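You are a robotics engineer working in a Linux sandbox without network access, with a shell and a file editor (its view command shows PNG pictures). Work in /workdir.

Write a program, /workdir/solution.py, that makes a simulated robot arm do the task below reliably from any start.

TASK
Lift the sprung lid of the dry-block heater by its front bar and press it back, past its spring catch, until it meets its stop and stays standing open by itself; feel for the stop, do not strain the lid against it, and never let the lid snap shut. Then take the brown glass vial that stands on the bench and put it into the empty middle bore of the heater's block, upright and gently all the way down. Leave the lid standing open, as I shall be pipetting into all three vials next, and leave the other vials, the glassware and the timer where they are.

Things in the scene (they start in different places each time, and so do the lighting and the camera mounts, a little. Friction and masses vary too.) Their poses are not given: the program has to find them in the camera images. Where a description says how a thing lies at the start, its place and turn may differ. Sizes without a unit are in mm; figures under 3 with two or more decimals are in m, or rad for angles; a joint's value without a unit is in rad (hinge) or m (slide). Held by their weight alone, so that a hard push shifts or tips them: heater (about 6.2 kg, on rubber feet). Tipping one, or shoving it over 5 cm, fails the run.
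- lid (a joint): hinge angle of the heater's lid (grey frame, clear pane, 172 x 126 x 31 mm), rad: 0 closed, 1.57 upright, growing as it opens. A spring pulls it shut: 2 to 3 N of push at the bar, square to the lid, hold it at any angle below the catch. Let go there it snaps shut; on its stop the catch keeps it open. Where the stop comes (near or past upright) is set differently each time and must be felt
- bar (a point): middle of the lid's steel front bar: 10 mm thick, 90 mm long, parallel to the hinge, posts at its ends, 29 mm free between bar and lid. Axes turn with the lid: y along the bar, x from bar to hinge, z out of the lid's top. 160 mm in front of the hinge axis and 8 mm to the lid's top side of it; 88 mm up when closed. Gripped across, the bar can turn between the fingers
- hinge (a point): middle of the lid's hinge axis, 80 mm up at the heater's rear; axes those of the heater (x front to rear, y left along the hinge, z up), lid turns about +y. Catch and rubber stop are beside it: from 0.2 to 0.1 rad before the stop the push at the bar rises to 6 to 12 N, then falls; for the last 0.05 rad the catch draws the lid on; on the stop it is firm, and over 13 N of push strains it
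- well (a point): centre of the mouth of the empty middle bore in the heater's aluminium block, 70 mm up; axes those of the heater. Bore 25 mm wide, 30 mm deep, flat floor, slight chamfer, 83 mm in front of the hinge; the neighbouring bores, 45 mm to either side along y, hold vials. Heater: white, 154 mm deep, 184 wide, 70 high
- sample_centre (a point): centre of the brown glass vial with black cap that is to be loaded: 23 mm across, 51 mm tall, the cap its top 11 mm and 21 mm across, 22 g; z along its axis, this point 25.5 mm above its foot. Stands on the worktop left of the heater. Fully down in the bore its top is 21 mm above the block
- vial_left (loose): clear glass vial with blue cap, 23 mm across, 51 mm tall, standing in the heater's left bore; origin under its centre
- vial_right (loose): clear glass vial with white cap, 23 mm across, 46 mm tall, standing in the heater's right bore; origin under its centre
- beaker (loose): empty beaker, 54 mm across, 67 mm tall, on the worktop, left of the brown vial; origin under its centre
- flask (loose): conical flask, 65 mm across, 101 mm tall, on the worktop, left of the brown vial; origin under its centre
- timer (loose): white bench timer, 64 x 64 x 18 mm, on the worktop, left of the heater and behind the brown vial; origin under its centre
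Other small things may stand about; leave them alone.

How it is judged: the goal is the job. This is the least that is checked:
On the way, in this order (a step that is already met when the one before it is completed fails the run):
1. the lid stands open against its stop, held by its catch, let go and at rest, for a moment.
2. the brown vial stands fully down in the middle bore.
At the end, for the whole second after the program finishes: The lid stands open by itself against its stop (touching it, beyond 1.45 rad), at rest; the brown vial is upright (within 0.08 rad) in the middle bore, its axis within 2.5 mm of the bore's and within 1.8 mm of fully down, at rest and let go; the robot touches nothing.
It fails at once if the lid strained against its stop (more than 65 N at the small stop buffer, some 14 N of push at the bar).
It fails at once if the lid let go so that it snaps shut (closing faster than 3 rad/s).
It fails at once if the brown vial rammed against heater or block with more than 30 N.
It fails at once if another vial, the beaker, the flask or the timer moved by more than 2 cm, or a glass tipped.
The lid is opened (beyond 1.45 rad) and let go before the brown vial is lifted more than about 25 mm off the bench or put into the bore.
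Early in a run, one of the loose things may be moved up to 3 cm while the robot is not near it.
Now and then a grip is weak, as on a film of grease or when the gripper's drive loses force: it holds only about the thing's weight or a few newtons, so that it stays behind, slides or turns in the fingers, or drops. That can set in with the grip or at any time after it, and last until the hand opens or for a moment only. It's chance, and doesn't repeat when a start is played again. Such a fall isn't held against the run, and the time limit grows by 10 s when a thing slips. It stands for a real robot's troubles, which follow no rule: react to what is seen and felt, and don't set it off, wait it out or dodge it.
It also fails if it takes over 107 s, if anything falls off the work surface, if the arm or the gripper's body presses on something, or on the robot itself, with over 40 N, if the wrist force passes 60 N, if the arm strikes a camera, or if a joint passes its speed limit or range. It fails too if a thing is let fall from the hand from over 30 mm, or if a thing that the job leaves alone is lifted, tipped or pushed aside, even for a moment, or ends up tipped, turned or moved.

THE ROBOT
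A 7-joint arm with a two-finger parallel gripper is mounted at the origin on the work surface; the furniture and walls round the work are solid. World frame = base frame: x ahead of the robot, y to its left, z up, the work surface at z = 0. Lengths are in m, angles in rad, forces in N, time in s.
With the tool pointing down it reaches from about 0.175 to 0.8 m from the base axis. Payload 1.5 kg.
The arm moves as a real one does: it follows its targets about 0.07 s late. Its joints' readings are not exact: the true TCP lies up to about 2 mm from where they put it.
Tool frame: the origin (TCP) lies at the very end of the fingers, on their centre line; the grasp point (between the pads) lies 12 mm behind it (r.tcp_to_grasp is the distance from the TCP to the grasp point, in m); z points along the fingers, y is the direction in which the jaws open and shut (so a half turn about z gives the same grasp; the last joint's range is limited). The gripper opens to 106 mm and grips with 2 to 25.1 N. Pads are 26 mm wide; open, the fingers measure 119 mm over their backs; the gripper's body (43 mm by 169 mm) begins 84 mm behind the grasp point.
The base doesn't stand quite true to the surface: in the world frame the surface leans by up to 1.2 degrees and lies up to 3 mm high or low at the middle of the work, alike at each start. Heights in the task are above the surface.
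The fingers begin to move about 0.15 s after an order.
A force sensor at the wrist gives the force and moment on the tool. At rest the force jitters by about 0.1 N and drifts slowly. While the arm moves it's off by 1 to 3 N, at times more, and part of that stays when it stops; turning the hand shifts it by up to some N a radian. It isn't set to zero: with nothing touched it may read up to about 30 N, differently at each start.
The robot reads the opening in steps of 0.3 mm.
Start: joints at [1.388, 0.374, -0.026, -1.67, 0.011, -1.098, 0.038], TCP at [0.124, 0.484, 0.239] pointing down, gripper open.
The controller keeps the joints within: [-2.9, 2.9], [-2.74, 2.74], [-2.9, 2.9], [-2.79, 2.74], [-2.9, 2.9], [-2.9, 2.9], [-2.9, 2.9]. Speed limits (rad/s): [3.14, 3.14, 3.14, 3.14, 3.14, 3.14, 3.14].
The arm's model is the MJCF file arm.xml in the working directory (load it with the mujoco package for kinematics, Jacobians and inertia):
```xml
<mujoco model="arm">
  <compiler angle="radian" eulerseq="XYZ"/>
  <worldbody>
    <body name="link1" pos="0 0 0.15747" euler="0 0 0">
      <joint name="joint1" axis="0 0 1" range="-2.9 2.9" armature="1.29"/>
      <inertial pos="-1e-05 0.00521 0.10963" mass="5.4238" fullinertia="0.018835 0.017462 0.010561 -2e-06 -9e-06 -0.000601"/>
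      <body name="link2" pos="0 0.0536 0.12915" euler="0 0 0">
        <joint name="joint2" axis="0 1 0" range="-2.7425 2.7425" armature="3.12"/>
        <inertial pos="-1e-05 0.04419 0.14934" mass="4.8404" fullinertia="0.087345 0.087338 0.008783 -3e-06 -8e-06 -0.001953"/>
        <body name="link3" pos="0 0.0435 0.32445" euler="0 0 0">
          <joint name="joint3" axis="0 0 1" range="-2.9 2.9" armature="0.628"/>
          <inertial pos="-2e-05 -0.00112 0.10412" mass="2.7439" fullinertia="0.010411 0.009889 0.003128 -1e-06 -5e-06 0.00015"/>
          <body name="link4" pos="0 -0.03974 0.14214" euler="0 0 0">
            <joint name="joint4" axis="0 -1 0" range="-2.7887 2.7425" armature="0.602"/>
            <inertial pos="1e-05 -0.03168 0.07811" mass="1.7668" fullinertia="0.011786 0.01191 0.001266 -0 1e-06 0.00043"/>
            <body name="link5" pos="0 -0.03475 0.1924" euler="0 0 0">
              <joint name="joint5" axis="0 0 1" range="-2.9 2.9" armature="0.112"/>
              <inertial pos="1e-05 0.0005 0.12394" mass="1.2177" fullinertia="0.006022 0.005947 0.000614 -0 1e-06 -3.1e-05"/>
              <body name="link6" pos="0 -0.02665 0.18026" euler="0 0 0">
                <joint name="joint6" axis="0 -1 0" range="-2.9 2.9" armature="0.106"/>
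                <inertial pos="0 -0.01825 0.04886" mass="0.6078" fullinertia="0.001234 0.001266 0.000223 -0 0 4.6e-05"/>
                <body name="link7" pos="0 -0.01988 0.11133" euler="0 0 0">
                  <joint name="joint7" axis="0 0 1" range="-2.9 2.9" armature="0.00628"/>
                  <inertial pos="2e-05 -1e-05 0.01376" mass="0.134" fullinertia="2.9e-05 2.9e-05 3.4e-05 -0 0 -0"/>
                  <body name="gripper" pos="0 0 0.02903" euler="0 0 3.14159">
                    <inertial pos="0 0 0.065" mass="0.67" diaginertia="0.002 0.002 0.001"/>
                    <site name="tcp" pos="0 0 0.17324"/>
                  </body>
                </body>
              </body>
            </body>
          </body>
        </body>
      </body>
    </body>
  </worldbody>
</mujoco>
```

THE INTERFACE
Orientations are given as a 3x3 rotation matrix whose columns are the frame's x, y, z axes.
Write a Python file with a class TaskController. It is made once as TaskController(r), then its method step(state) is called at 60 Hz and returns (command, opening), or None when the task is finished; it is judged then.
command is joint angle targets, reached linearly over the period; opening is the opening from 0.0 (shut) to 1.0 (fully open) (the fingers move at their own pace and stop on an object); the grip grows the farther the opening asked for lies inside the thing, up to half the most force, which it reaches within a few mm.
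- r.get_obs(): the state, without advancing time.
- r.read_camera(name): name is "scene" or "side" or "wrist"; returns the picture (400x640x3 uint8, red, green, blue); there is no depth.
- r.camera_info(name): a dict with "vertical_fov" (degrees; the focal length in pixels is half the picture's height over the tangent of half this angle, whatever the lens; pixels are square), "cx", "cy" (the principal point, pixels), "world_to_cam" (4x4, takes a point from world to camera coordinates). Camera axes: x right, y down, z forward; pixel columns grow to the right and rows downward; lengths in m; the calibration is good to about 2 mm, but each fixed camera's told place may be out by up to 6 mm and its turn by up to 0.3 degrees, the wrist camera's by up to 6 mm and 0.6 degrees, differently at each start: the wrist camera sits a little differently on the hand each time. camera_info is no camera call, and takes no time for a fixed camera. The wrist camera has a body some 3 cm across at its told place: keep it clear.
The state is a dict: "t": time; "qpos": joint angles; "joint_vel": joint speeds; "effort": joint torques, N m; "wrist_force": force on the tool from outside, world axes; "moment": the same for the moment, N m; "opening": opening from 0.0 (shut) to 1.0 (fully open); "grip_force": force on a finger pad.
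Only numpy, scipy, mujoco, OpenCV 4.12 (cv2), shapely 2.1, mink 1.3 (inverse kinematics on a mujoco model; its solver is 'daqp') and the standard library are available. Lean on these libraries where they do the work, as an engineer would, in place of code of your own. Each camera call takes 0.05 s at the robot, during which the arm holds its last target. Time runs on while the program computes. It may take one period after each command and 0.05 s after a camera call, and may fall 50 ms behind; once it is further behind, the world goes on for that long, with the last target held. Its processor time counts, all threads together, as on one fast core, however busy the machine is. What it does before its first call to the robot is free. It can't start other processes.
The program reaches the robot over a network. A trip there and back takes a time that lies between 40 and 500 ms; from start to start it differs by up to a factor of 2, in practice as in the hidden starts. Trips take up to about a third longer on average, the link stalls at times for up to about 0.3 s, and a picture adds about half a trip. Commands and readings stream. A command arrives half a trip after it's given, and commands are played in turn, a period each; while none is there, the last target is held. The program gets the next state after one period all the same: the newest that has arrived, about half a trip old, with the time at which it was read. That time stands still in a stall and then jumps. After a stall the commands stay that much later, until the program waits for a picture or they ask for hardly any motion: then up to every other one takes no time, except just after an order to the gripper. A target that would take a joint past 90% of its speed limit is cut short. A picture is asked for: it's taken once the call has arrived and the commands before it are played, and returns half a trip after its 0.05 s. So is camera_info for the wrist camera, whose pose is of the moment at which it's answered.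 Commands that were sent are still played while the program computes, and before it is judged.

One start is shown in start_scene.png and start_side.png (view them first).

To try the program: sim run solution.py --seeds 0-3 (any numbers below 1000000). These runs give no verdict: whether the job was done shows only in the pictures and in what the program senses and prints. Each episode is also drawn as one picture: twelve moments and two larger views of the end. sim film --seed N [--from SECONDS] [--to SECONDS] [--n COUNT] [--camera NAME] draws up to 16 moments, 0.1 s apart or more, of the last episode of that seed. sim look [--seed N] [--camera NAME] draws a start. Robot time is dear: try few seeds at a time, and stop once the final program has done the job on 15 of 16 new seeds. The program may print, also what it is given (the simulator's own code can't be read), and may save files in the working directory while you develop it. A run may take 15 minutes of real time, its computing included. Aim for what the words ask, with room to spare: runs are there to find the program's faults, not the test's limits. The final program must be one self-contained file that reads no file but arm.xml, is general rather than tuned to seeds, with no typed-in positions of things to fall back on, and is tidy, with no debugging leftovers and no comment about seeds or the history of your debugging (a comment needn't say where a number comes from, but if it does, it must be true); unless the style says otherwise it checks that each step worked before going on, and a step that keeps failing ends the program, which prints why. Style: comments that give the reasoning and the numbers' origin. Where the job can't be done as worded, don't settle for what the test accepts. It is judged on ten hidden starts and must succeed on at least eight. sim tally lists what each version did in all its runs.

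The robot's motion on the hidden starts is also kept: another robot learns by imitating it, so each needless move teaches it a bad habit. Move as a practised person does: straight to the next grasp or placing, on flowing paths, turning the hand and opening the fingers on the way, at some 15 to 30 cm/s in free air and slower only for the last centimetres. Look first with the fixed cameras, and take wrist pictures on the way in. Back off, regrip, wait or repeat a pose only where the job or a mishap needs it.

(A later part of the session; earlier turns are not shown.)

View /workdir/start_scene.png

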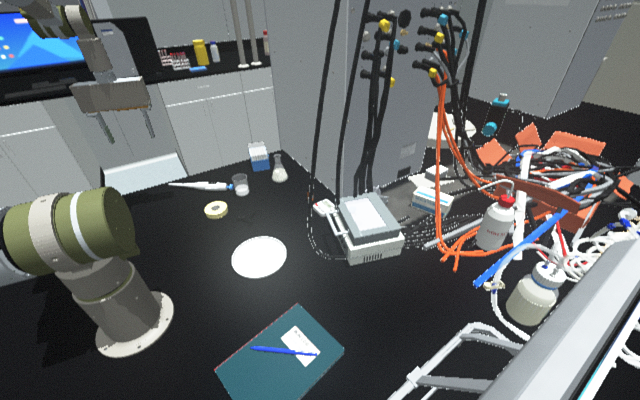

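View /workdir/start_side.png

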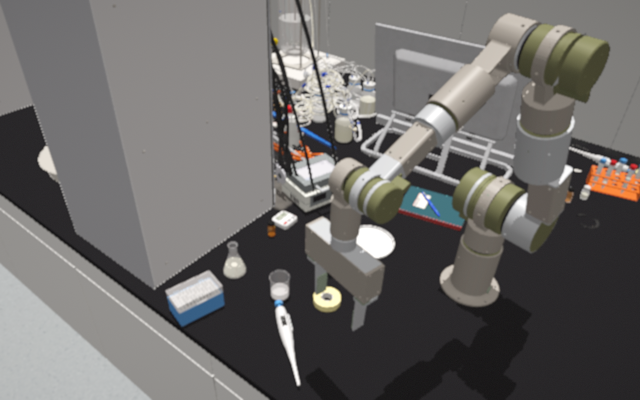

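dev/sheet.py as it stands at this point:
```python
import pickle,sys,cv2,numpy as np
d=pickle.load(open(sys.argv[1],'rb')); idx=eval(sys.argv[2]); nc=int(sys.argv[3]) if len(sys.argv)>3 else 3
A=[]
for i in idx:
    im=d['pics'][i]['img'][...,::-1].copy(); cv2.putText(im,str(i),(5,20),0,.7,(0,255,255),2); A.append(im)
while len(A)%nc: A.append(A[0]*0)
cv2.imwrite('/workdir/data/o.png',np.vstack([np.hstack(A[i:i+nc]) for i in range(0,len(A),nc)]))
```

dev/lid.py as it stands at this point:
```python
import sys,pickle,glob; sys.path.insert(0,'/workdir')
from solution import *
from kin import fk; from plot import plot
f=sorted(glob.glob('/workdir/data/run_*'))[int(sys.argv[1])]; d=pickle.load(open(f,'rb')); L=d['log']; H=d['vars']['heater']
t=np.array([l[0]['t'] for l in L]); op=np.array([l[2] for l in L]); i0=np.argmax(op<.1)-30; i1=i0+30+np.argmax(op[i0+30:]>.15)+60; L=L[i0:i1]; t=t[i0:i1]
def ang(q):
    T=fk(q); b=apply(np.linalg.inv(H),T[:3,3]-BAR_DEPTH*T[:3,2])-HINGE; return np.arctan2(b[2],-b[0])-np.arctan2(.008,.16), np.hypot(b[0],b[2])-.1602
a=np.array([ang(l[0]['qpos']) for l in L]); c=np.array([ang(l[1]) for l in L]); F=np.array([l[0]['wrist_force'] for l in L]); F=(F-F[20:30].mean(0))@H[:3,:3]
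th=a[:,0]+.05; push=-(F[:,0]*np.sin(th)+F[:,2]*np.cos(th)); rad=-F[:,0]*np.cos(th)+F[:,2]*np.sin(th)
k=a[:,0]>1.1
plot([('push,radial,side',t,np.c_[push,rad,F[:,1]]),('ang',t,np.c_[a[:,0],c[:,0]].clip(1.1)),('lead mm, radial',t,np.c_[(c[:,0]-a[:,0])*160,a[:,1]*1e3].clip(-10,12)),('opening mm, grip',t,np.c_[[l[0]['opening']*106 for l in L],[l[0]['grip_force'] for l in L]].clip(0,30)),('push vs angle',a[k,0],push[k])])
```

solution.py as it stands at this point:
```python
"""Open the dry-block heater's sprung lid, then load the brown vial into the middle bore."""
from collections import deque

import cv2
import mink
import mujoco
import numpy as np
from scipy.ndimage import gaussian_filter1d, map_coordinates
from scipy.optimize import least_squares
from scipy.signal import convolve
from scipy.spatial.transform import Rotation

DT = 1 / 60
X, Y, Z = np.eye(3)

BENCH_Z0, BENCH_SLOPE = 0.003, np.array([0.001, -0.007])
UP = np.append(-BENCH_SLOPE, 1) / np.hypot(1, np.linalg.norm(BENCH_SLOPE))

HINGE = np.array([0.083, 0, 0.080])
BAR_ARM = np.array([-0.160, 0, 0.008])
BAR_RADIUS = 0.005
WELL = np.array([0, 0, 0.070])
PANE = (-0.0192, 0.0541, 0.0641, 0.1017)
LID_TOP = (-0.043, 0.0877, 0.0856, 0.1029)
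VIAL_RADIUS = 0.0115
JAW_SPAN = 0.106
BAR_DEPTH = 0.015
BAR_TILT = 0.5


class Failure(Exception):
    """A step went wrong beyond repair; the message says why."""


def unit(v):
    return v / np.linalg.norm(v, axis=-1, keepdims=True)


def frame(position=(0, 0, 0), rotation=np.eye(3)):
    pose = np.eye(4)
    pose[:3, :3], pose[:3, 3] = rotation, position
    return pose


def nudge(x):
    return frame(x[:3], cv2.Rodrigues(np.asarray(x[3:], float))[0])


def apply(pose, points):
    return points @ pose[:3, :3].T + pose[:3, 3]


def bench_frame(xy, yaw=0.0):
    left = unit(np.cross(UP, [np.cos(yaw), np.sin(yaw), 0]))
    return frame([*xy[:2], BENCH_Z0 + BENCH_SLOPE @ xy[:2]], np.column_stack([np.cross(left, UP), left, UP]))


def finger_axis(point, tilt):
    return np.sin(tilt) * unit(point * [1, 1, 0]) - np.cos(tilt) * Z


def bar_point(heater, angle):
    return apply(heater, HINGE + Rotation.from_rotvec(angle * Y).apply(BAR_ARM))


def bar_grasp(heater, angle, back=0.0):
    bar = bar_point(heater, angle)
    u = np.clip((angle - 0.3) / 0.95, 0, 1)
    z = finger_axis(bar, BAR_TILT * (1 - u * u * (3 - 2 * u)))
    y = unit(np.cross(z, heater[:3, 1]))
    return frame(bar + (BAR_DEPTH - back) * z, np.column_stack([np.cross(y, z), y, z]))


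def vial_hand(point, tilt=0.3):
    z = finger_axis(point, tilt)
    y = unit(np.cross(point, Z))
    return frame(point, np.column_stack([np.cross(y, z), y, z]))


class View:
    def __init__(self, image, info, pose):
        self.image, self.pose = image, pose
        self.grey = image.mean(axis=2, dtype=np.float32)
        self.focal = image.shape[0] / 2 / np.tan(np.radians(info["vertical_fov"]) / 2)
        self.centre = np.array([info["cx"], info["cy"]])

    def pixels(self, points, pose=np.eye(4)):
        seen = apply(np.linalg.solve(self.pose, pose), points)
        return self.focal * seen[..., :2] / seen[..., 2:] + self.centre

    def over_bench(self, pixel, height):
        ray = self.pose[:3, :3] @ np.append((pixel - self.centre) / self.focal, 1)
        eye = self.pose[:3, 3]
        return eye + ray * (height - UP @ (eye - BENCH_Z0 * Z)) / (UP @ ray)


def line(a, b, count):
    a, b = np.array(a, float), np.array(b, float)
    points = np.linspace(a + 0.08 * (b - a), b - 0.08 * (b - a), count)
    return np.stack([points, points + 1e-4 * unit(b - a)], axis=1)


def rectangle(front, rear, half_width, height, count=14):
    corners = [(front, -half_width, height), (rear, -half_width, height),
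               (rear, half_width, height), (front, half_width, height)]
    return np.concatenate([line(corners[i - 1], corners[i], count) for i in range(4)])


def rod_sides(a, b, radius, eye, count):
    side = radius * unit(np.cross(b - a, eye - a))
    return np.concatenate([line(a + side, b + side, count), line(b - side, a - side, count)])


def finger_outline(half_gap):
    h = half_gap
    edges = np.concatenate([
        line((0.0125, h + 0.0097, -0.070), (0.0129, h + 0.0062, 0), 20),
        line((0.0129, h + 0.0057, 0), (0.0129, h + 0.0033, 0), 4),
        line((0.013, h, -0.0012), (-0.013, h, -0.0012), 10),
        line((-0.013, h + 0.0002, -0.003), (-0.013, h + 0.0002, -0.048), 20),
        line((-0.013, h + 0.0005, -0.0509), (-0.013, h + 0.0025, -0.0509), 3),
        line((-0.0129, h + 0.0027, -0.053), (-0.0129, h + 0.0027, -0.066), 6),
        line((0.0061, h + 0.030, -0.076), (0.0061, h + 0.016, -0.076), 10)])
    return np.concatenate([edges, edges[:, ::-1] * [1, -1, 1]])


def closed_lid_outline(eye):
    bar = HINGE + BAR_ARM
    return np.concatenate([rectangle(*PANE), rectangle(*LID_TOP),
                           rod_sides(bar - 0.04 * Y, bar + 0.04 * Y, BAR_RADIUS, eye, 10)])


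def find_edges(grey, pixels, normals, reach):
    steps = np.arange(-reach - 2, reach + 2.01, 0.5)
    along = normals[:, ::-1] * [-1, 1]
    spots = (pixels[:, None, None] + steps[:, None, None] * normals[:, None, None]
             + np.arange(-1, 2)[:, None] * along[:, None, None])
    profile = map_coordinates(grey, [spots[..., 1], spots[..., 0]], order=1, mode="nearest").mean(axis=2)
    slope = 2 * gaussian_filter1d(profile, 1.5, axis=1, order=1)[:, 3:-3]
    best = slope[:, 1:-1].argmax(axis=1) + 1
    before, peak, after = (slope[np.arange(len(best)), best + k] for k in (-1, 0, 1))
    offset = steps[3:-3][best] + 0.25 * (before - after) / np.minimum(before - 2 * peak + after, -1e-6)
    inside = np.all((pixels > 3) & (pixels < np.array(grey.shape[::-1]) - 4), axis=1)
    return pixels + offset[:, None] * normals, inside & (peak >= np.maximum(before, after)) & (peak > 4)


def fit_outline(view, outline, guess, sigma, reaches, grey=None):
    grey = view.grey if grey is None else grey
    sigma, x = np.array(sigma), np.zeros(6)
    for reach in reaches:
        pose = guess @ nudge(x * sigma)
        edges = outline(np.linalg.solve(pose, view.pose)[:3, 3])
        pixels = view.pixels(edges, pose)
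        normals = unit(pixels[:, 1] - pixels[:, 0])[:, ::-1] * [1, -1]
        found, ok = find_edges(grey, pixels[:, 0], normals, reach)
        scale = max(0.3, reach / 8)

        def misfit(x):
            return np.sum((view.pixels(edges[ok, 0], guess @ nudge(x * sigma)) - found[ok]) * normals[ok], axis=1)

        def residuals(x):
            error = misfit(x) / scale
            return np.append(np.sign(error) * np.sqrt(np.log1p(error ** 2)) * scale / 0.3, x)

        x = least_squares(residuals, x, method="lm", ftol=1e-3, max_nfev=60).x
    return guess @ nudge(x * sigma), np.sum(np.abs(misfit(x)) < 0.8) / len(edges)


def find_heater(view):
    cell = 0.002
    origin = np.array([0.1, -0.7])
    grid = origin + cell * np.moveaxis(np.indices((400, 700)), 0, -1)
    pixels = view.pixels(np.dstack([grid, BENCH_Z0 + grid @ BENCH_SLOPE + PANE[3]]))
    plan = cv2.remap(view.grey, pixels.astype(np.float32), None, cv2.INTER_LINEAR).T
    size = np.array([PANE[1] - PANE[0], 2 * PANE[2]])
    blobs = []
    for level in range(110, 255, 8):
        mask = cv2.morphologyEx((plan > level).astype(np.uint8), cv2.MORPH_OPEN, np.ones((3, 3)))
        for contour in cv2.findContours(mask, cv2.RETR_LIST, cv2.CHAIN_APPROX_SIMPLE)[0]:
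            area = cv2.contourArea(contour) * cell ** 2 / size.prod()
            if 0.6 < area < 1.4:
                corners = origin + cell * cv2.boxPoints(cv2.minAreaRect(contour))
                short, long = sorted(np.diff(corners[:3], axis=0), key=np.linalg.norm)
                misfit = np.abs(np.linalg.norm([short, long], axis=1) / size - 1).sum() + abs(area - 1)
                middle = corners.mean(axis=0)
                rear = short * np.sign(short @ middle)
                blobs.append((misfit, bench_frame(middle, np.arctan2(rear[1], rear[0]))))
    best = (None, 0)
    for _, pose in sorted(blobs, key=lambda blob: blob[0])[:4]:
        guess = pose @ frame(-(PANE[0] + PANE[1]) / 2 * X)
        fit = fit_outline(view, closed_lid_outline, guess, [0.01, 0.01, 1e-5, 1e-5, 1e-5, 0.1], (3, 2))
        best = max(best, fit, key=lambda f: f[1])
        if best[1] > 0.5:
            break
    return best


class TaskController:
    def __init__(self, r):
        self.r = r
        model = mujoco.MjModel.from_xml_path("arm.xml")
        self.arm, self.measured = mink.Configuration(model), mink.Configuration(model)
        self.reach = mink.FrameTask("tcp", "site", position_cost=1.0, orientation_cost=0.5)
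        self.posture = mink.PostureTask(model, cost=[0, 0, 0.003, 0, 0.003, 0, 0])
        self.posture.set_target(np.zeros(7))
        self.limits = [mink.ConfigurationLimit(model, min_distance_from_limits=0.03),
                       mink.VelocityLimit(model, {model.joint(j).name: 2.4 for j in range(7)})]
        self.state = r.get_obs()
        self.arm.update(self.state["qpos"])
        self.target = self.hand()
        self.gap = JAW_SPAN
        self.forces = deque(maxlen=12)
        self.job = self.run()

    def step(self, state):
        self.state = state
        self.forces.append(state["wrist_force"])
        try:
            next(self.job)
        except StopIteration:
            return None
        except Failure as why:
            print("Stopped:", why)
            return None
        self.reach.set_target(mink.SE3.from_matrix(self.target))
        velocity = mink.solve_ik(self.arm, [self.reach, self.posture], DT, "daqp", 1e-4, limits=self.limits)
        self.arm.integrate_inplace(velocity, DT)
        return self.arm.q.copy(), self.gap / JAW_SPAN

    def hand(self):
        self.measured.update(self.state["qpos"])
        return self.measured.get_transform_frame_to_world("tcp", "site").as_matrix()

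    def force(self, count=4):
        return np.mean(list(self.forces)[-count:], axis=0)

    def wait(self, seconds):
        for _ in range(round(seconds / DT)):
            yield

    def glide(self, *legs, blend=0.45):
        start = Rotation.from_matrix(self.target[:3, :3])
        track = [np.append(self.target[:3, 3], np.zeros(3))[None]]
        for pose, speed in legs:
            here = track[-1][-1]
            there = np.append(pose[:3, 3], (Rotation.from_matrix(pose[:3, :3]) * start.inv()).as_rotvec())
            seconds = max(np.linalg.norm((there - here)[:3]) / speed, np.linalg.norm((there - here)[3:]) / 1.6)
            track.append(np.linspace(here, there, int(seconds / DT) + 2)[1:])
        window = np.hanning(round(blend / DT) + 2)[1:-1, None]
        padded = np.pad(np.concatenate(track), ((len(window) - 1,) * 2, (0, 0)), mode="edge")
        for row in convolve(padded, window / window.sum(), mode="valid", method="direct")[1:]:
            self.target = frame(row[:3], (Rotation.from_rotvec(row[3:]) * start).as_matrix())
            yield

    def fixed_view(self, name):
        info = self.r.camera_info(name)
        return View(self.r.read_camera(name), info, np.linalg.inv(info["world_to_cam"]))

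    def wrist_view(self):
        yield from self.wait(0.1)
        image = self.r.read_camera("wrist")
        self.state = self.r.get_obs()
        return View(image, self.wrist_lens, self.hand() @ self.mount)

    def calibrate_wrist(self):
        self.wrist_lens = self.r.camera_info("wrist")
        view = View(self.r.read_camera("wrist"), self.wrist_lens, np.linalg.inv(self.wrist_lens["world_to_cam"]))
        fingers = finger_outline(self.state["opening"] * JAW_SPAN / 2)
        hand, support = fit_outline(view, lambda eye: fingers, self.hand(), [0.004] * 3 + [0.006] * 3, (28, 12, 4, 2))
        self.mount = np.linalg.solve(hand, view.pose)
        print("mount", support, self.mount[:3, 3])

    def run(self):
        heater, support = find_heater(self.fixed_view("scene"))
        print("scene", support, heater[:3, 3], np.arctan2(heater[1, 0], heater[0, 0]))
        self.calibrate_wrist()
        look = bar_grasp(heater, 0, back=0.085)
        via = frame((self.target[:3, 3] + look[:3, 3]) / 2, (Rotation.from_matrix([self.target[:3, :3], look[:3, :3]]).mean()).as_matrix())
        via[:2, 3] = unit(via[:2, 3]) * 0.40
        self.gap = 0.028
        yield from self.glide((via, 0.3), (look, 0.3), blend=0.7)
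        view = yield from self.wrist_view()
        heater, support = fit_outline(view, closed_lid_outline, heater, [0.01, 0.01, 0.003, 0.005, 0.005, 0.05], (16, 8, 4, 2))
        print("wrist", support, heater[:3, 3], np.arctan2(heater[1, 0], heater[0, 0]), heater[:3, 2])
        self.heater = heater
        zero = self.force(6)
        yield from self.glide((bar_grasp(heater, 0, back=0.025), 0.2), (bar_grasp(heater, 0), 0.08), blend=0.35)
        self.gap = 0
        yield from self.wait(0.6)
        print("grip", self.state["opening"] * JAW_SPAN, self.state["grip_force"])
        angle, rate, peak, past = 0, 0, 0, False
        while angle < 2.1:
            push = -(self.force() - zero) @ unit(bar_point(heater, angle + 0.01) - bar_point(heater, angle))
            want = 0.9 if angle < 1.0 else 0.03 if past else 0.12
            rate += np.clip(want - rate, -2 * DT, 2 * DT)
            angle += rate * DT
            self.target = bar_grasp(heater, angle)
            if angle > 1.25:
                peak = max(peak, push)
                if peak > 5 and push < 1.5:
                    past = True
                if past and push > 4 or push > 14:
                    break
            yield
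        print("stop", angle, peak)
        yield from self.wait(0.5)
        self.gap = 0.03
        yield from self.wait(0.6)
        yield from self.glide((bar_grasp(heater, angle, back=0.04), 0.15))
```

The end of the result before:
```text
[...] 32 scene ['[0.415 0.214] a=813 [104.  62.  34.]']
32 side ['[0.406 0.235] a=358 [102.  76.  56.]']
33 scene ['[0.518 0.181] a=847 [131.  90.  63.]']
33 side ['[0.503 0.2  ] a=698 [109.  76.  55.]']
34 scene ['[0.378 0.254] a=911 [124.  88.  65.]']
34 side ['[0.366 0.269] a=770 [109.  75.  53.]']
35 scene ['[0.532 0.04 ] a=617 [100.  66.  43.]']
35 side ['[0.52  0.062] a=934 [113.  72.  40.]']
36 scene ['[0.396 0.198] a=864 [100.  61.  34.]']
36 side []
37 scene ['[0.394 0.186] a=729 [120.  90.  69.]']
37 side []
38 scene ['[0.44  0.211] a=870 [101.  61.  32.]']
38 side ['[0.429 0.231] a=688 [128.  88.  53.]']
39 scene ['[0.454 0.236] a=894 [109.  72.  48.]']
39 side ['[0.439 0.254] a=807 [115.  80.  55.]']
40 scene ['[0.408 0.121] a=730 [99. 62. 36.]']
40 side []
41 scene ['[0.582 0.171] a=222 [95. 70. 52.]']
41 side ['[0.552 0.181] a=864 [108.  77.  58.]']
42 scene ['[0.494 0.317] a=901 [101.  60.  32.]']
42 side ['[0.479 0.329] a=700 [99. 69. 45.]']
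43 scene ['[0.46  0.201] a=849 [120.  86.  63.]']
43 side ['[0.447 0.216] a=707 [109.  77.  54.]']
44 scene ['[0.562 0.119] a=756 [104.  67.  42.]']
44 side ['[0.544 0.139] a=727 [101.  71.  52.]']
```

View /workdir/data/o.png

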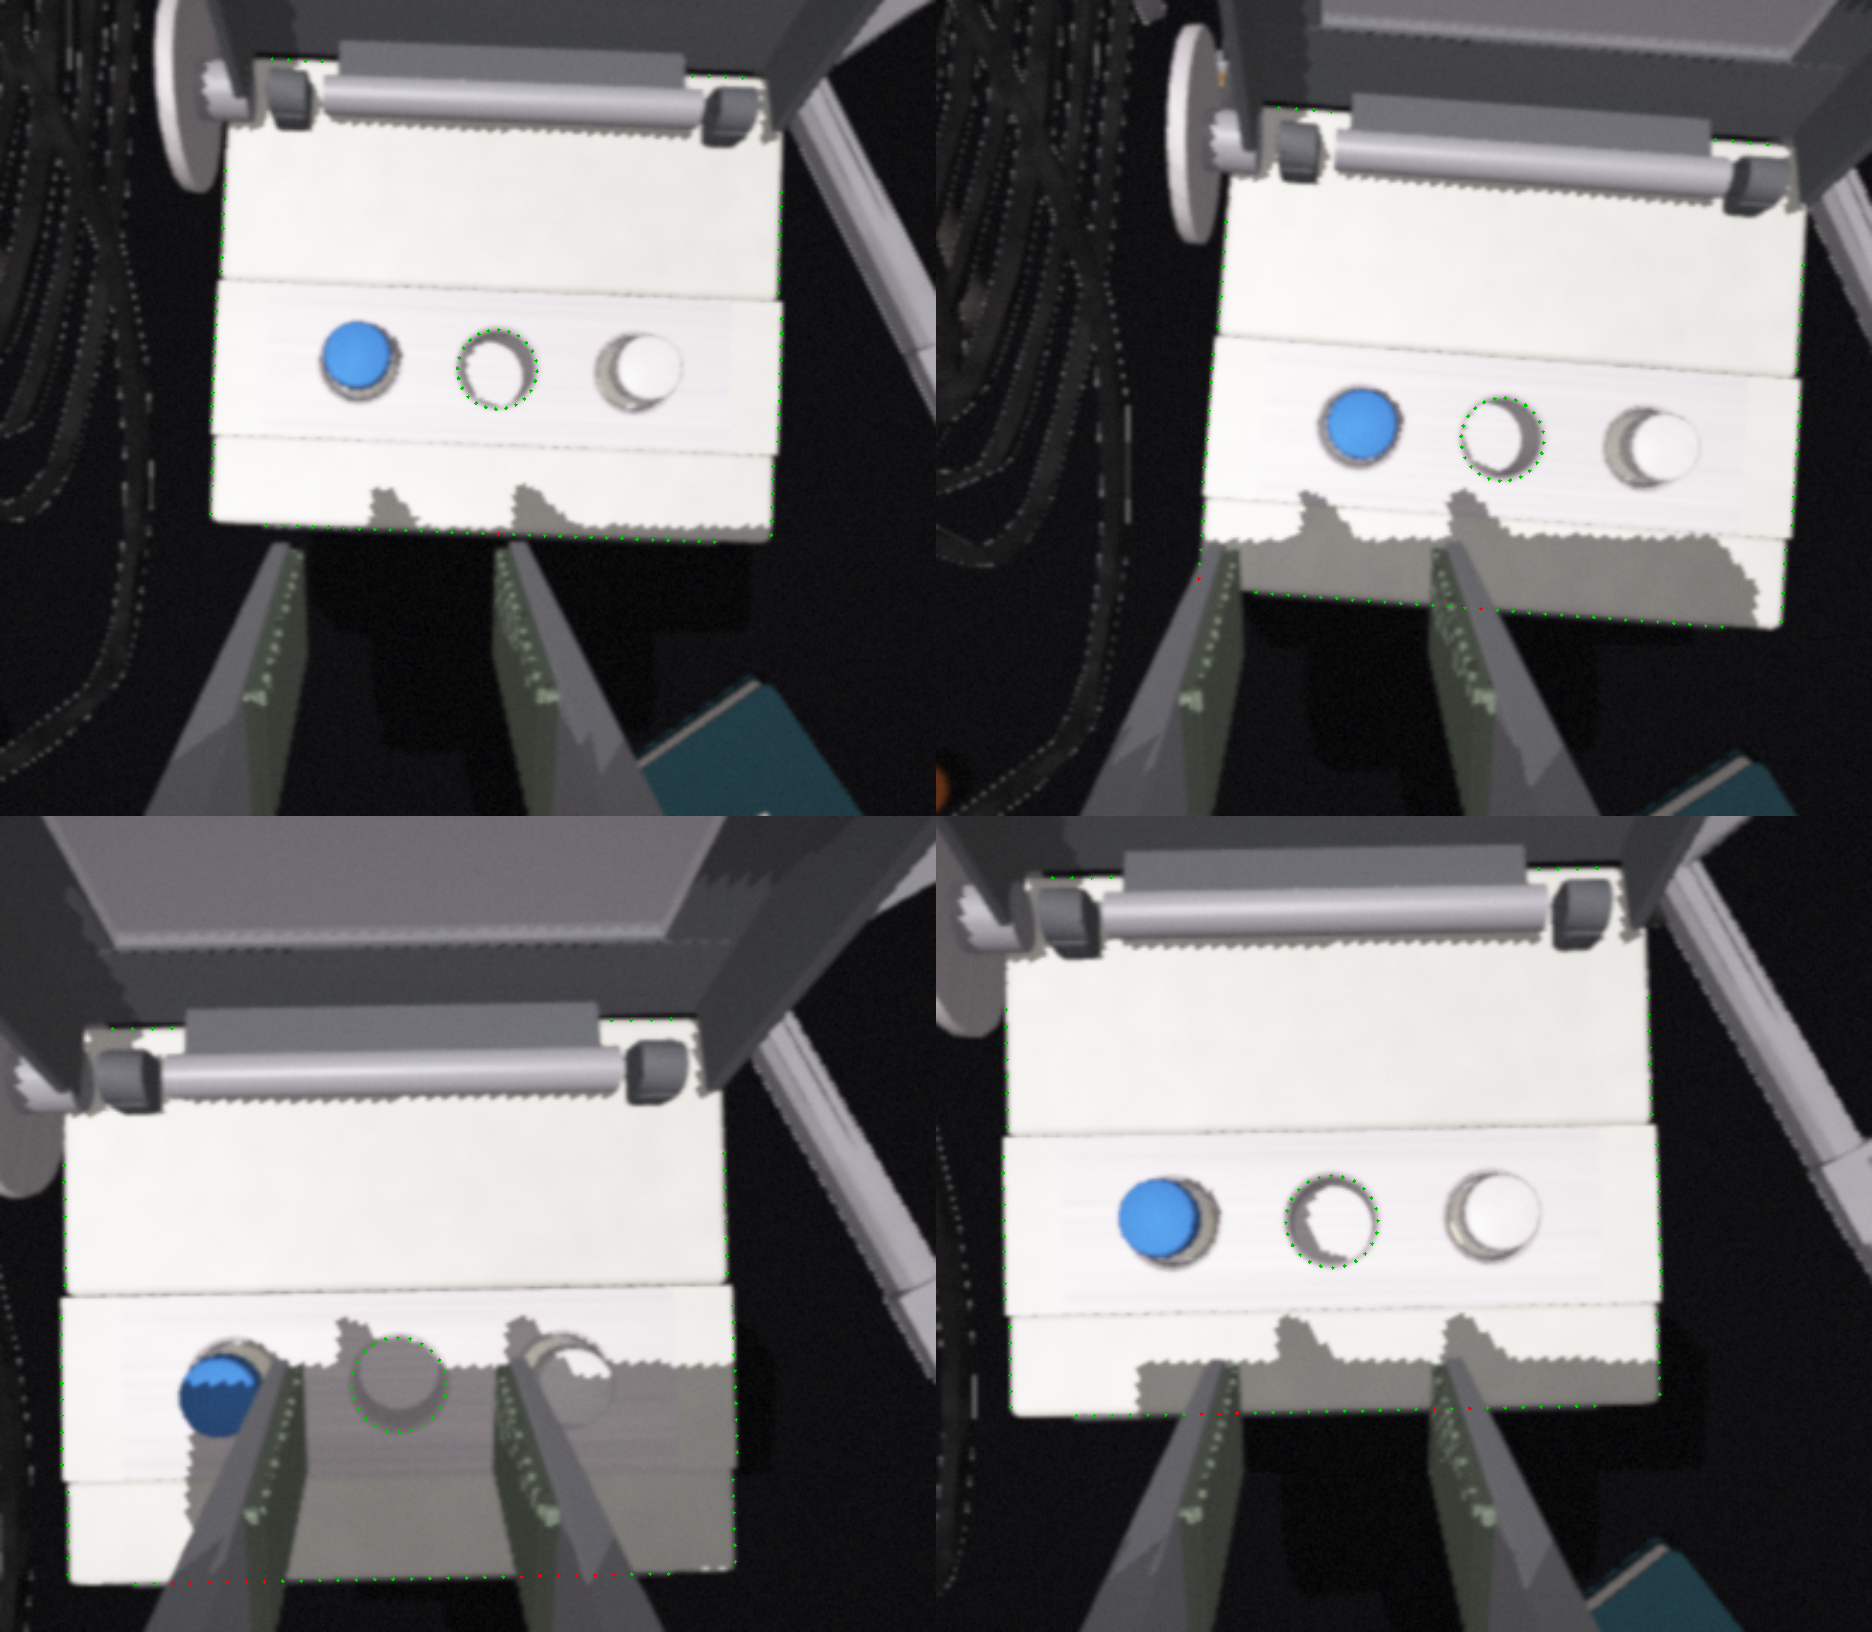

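```bash
cd /workdir; python - <<'E'
s=open('solution.py').read()
s=s.replace("BAR_DEPTH = 0.015\n","BAR_DEPTH = 0.018\nVIAL_TILT = 0.33\nBORE_DEPTH = 0.030\n")
a=s.index('def bar_grasp'); b=s.index('class View')
s=s[:a]+'''def bar_grasp(heater, angle, back=0.0):
    bar = bar_point(heater, angle)
    u = np.clip((angle - 0.3) / 0.95, 0, 1)
    turn = BAR_TILT * u * u * (3 - 2 * u)
    z = finger_axis(bar, BAR_TILT - turn)
    y = unit(np.cross(z, heater[:3, 1]))
    depth = BAR_DEPTH - BAR_RADIUS * (angle - turn)
    return frame(bar + (depth - back) * z, np.column_stack([np.cross(y, z), y, z]))


def facing(point):
    return frame(point, bench_frame(point, np.arctan2(point[1], point[0]))[:3, :3])


VIAL_GRASP = frame([0.005, 0, 0.0365], Rotation.from_euler("xy", [np.pi, -VIAL_TILT]).as_matrix())


'''+s[b:]
a=s.index('def find_edges')
s=s[:a]+'''def arc(radius, height, first, last, count):
    angles = np.linspace(first, last, count)[:, None] + [0, 0.01 * np.sign(last - first)]
    return np.dstack([radius * np.cos(angles), radius * np.sin(angles), np.full_like(angles, height)])


def block_outline(eye):
    side = np.concatenate([line((0.024, 0.0921, 0.070), (-0.024, 0.0921, 0.070), 10),
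                           line((0.066, 0.0915, 0.0683), (0.026, 0.0915, 0.0683), 8),
                           line((-0.026, 0.0915, 0.0683), (-0.052, 0.0915, 0.0683), 6),
                           line((0.0997, 0.06, 0.0683), (0.0997, 0.08, 0.0683), 4)])
    return np.concatenate([side, side[:, ::-1] * [1, -1, 1],
                           line((-0.0534, 0.088, 0.068), (-0.0534, -0.088, 0.068), 30),
                           arc(0.0129, WELL[2], 6, 0, 24)])


def standing_vial_outline(eye):
    towards = np.arctan2(eye[1], eye[0])
    return np.concatenate([arc(VIAL_RADIUS, 0.001, towards - 1.3, towards + 1.3, 20),
                           rod_sides(0.003 * Z, 0.034 * Z, VIAL_RADIUS, eye, 5)])


def brown_blobs(view):
    red, green, blue = cv2.split(cv2.GaussianBlur(view.image.astype(np.float32), (0, 0), 0.7))
    tint = red - blue
    mask = (tint > np.maximum(22, 0.25 * red)) & (red - green > 0.4 * tint) & (red - green < 0.85 * tint)
    _, _, stats, centres = cv2.connectedComponentsWithStats(mask.astype(np.uint8))
    blobs = []
    for pixel, count in zip(centres[1:], stats[1:, cv2.CC_STAT_AREA]):
        point = view.over_bench(pixel, 0.025)
        area = count * (np.linalg.norm(point - view.pose[:3, 3]) / view.focal) ** 2
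        if 5e-5 < area < 1.6e-3:
            blobs.append((area, point))
    return sorted(blobs, key=lambda blob: -blob[0])


'''+s[a:]
a=s.index('    def run(self):')
s=s[:a]+'''    def wait_for(self, condition, seconds):
        for _ in range(round(seconds / DT)):
            if condition():
                return True
            yield
        return False

    def jaw_gap(self):
        return self.state["opening"] * JAW_SPAN

    def run(self):
        scene = self.fixed_view("scene")
        heater, support = find_heater(scene)
        print("scene", support, heater[:3, 3], np.arctan2(heater[1, 0], heater[0, 0]))
        self.calibrate_wrist()
        look = bar_grasp(heater, 0, back=0.085)
        via = frame((self.target[:3, 3] + look[:3, 3]) / 2, (Rotation.from_matrix([self.target[:3, :3], look[:3, :3]]).mean()).as_matrix())
        via[:2, 3] = unit(via[:2, 3]) * 0.38
        self.gap = 0.026
        yield from self.glide((via, 0.3), (look, 0.3), blend=0.7)
        view = yield from self.wrist_view()
        heater, support = fit_outline(view, closed_lid_outline, heater, [0.01, 0.01, 0.003, 0.005, 0.005, 0.05], (16, 8, 4, 2))
        print("wrist", support, heater[:3, 3], np.arctan2(heater[1, 0], heater[0, 0]), heater[:3, 2])
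        self.heater = heater
        yield from self.glide((bar_grasp(heater, 0, back=0.025), 0.2), (bar_grasp(heater, 0), 0.08), blend=0.35)
        self.gap = 0
        yield from self.wait_for(lambda: self.state["grip_force"] > 2, 1)
        print("grip", self.state["opening"] * JAW_SPAN, self.state["grip_force"])
        angle, rate, peak, low, phase = 0, 0, 0, 99, 0
        moments = deque(maxlen=3)
        while angle < 2.1:
            moments.append(self.state["moment"] @ heater[:3, 1] / 0.18)
            push = np.mean(moments)
            want = 1.0 if angle < 1.05 else (0.25, 0.12, 0.06)[phase]
            rate += np.clip(want - rate, -2.5 * DT, 2.5 * DT)
            angle += rate * DT
            self.target = bar_grasp(heater, angle)
            if angle > 0.8:
                self.gap = 0.0105
            if angle > 1.33:
                low, peak = min(low, push), max(peak, push)
                if phase == 0 and push > low + 1.5:
                    phase, peak = 1, push
                    print('rise', angle)
                elif phase == 1 and push < peak - 3:
                    phase, low = 2, push
                    print('fall', angle)
                elif phase == 2 and push > low + 3.5:
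                    break
            yield
        print("stop", angle, peak, low)
        yield from self.wait(0.3)
        self.gap = 0.03
        side = self.fixed_view("side")
        yield from self.wait(0.3)
        spots = [[p for _, p in brown_blobs(v) if apply(np.linalg.inv(heater), p)[1] > 0.1 and 0.2 < np.hypot(*p[:2]) < 0.8][:1] for v in (scene, side)]
        print(spots)
        vial = facing(bench_frame(np.mean(sum(spots, []), axis=0))[:3, 3])
        look = vial @ frame([-0.075, -0.035, 0.085]) @ VIAL_GRASP
        clear = bar_grasp(heater, angle, back=0.035)
        front = frame(apply(heater, np.array([0.0, 0.08, 0.26])), Rotation.from_matrix([clear[:3, :3], look[:3, :3]]).mean().as_matrix())
        self.gap = 0.038
        yield from self.glide((clear, 0.2), (front, 0.3), (look, 0.3))
        view = yield from self.wrist_view()
        near = [p for _, p in brown_blobs(view) if np.linalg.norm((p - vial[:3, 3])[:2]) < 0.06]
        guess = bench_frame(near[0])
        vial, support = fit_outline(view, standing_vial_outline, guess, [0.005, 0.005, 1e-5, 1e-5, 1e-5, 1e-5], (8, 4, 2), view.image[..., 0].astype(np.float32))
        print("vial", support, vial[:3, 3], guess[:3, 3])
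        vial = self.vial = facing(vial[:3, 3])
        yield from self.glide((vial @ frame([-0.005, 0, 0.065]) @ VIAL_GRASP, 0.22), (vial @ frame([0, 0, 0.02]) @ VIAL_GRASP, 0.2), (vial @ VIAL_GRASP, 0.07), blend=0.35)
        yield from self.wait(0.1)
        self.gap = 0
        yield from self.wait_for(lambda: self.state["grip_force"] > 2, 1)
        held = np.linalg.solve(self.hand(), vial)
        print("grip", self.state["opening"] * JAW_SPAN, self.state["grip_force"], np.linalg.solve(vial, self.hand())[:3, 3])
        held[1, 3] = 0
        well = facing(apply(heater, WELL))
        yield from self.glide((vial @ frame([0, 0, 0.115]) @ VIAL_GRASP, 0.2), (well @ frame([-0.027, 0, 0.032]) @ VIAL_GRASP, 0.28))
        view = yield from self.wrist_view()
        heater, support = fit_outline(view, block_outline, heater, [0.003, 0.003, 0.002, 0.005, 0.005, 0.01], (6, 3, 2))
        print("block", support, apply(heater, WELL), apply(heater, WELL) - well[:3, 3])
        well = self.well = facing(apply(heater, WELL))
        self.held = held
        grasp = np.linalg.inv(held)
        yield from self.glide((well @ frame([0, 0, 0.018]) @ grasp, 0.12), (well @ frame([0, 0, 0.005]) @ grasp, 0.06), blend=0.3)
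        yield from self.wait(0.15)
        zero, height = self.force(6), 0.005
        while height > -0.036:
            height -= DT * (0.015 if height > -0.004 or height < -0.026 else 0.04)
            self.target = well @ frame(height * Z) @ grasp
            if (self.force() - zero) @ UP > 3:
                break
            yield
        print("down", height, np.linalg.solve(well, self.hand() @ held)[:3, 3], self.force() - zero)
        yield from self.wait(0.3)
        self.gap = 0.032
        yield from self.wait(0.4)
        yield from self.glide((well @ frame([0, 0, 0.0]) @ grasp, 0.12), (well @ frame([-0.04, 0, 0.04]) @ grasp, 0.2))
        view = yield from self.wrist_view()
'''
open('solution.py','w').write(s)
E
cat > dev/go.sh <<'E'
cd /workdir; cat solution.py dev/harness.py > dev/try.py; sim run dev/try.py --seeds $1
E
sed -i "s/T\[:3,3\]-BAR_DEPTH\*T\[:3,2\]/T[:3,3]-.013*T[:3,2]/; s/i0=np.argmax(op<.1)-30/i0=np.argmax(op<.05)-30/; s/np.c_\[push,rad,F\[:,1\]\]/np.c_[push,rad,[(l[0]['moment']-L[25][0]['moment'])@H[:3,1]\/.18 for l in L]]/; s/push,radial,side/push,radial,My\/.18/; s/.clip(0,30)/.clip(0,14)/" dev/lid.py
sh dev/go.sh 0; cd dev; python lid.py -1; cp ../data/o.png ../data/o1.png; python sheet.py $(ls ../data/run_* | tail -1) "range(3,7)" 2
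```

View /workdir/data/o1.png

View /workdir/data/o.png

```text
seed 0: ran (22.53 s, 0.06 s of it while the program computed)
  peaks (forces smoothed over 0.04 s; joint_speed as a share of its limit): {'wrist_N': 13.73, 'joint_speed': 0.52}
  printed:
    scene 0.9545454545454546 [ 0.5112 -0.2576  0.0053] -0.4483308346643801
    mount 0.9178082191780822 [ 0.0796 -0.0005 -0.1513]
    wrist 0.8484848484848485 [ 0.5143 -0.2563  0.0043] -0.4458845318413588 [-0.0005  0.0019  1.    ]
    grip 0.009539799962257029 12.55872756242752
    rise 1.6645833333333335
    fall 1.7429166666666671
    stop 1.8322222222222129 9.989636536185595 -1.6072402932246417
    [[array([0.4497, 0.0045, 0.0284])], [array([0.4427, 0.0173, 0.0283])]]
    vial 0.13333333333333333 [0.4717 0.0026 0.0035] [ 0.4523 -0.0043  0.0035]
    grip 0.022594263068503487 3.9234818145632744 [0.0051 0.     0.0364]
    block 0.8454545454545455 [ 0.5136 -0.2556  0.075 ] [-0.0006  0.0005  0.0007]
    down -0.006000000000000005 [ 0.0016 -0.     -0.0009] [-0.3003  0.1555  3.3755]
    /workdir/data/run_1799222574056775149.pkl
seed 0 drawn, picture: /workdir/pics/film_5_0.png
1 run
```

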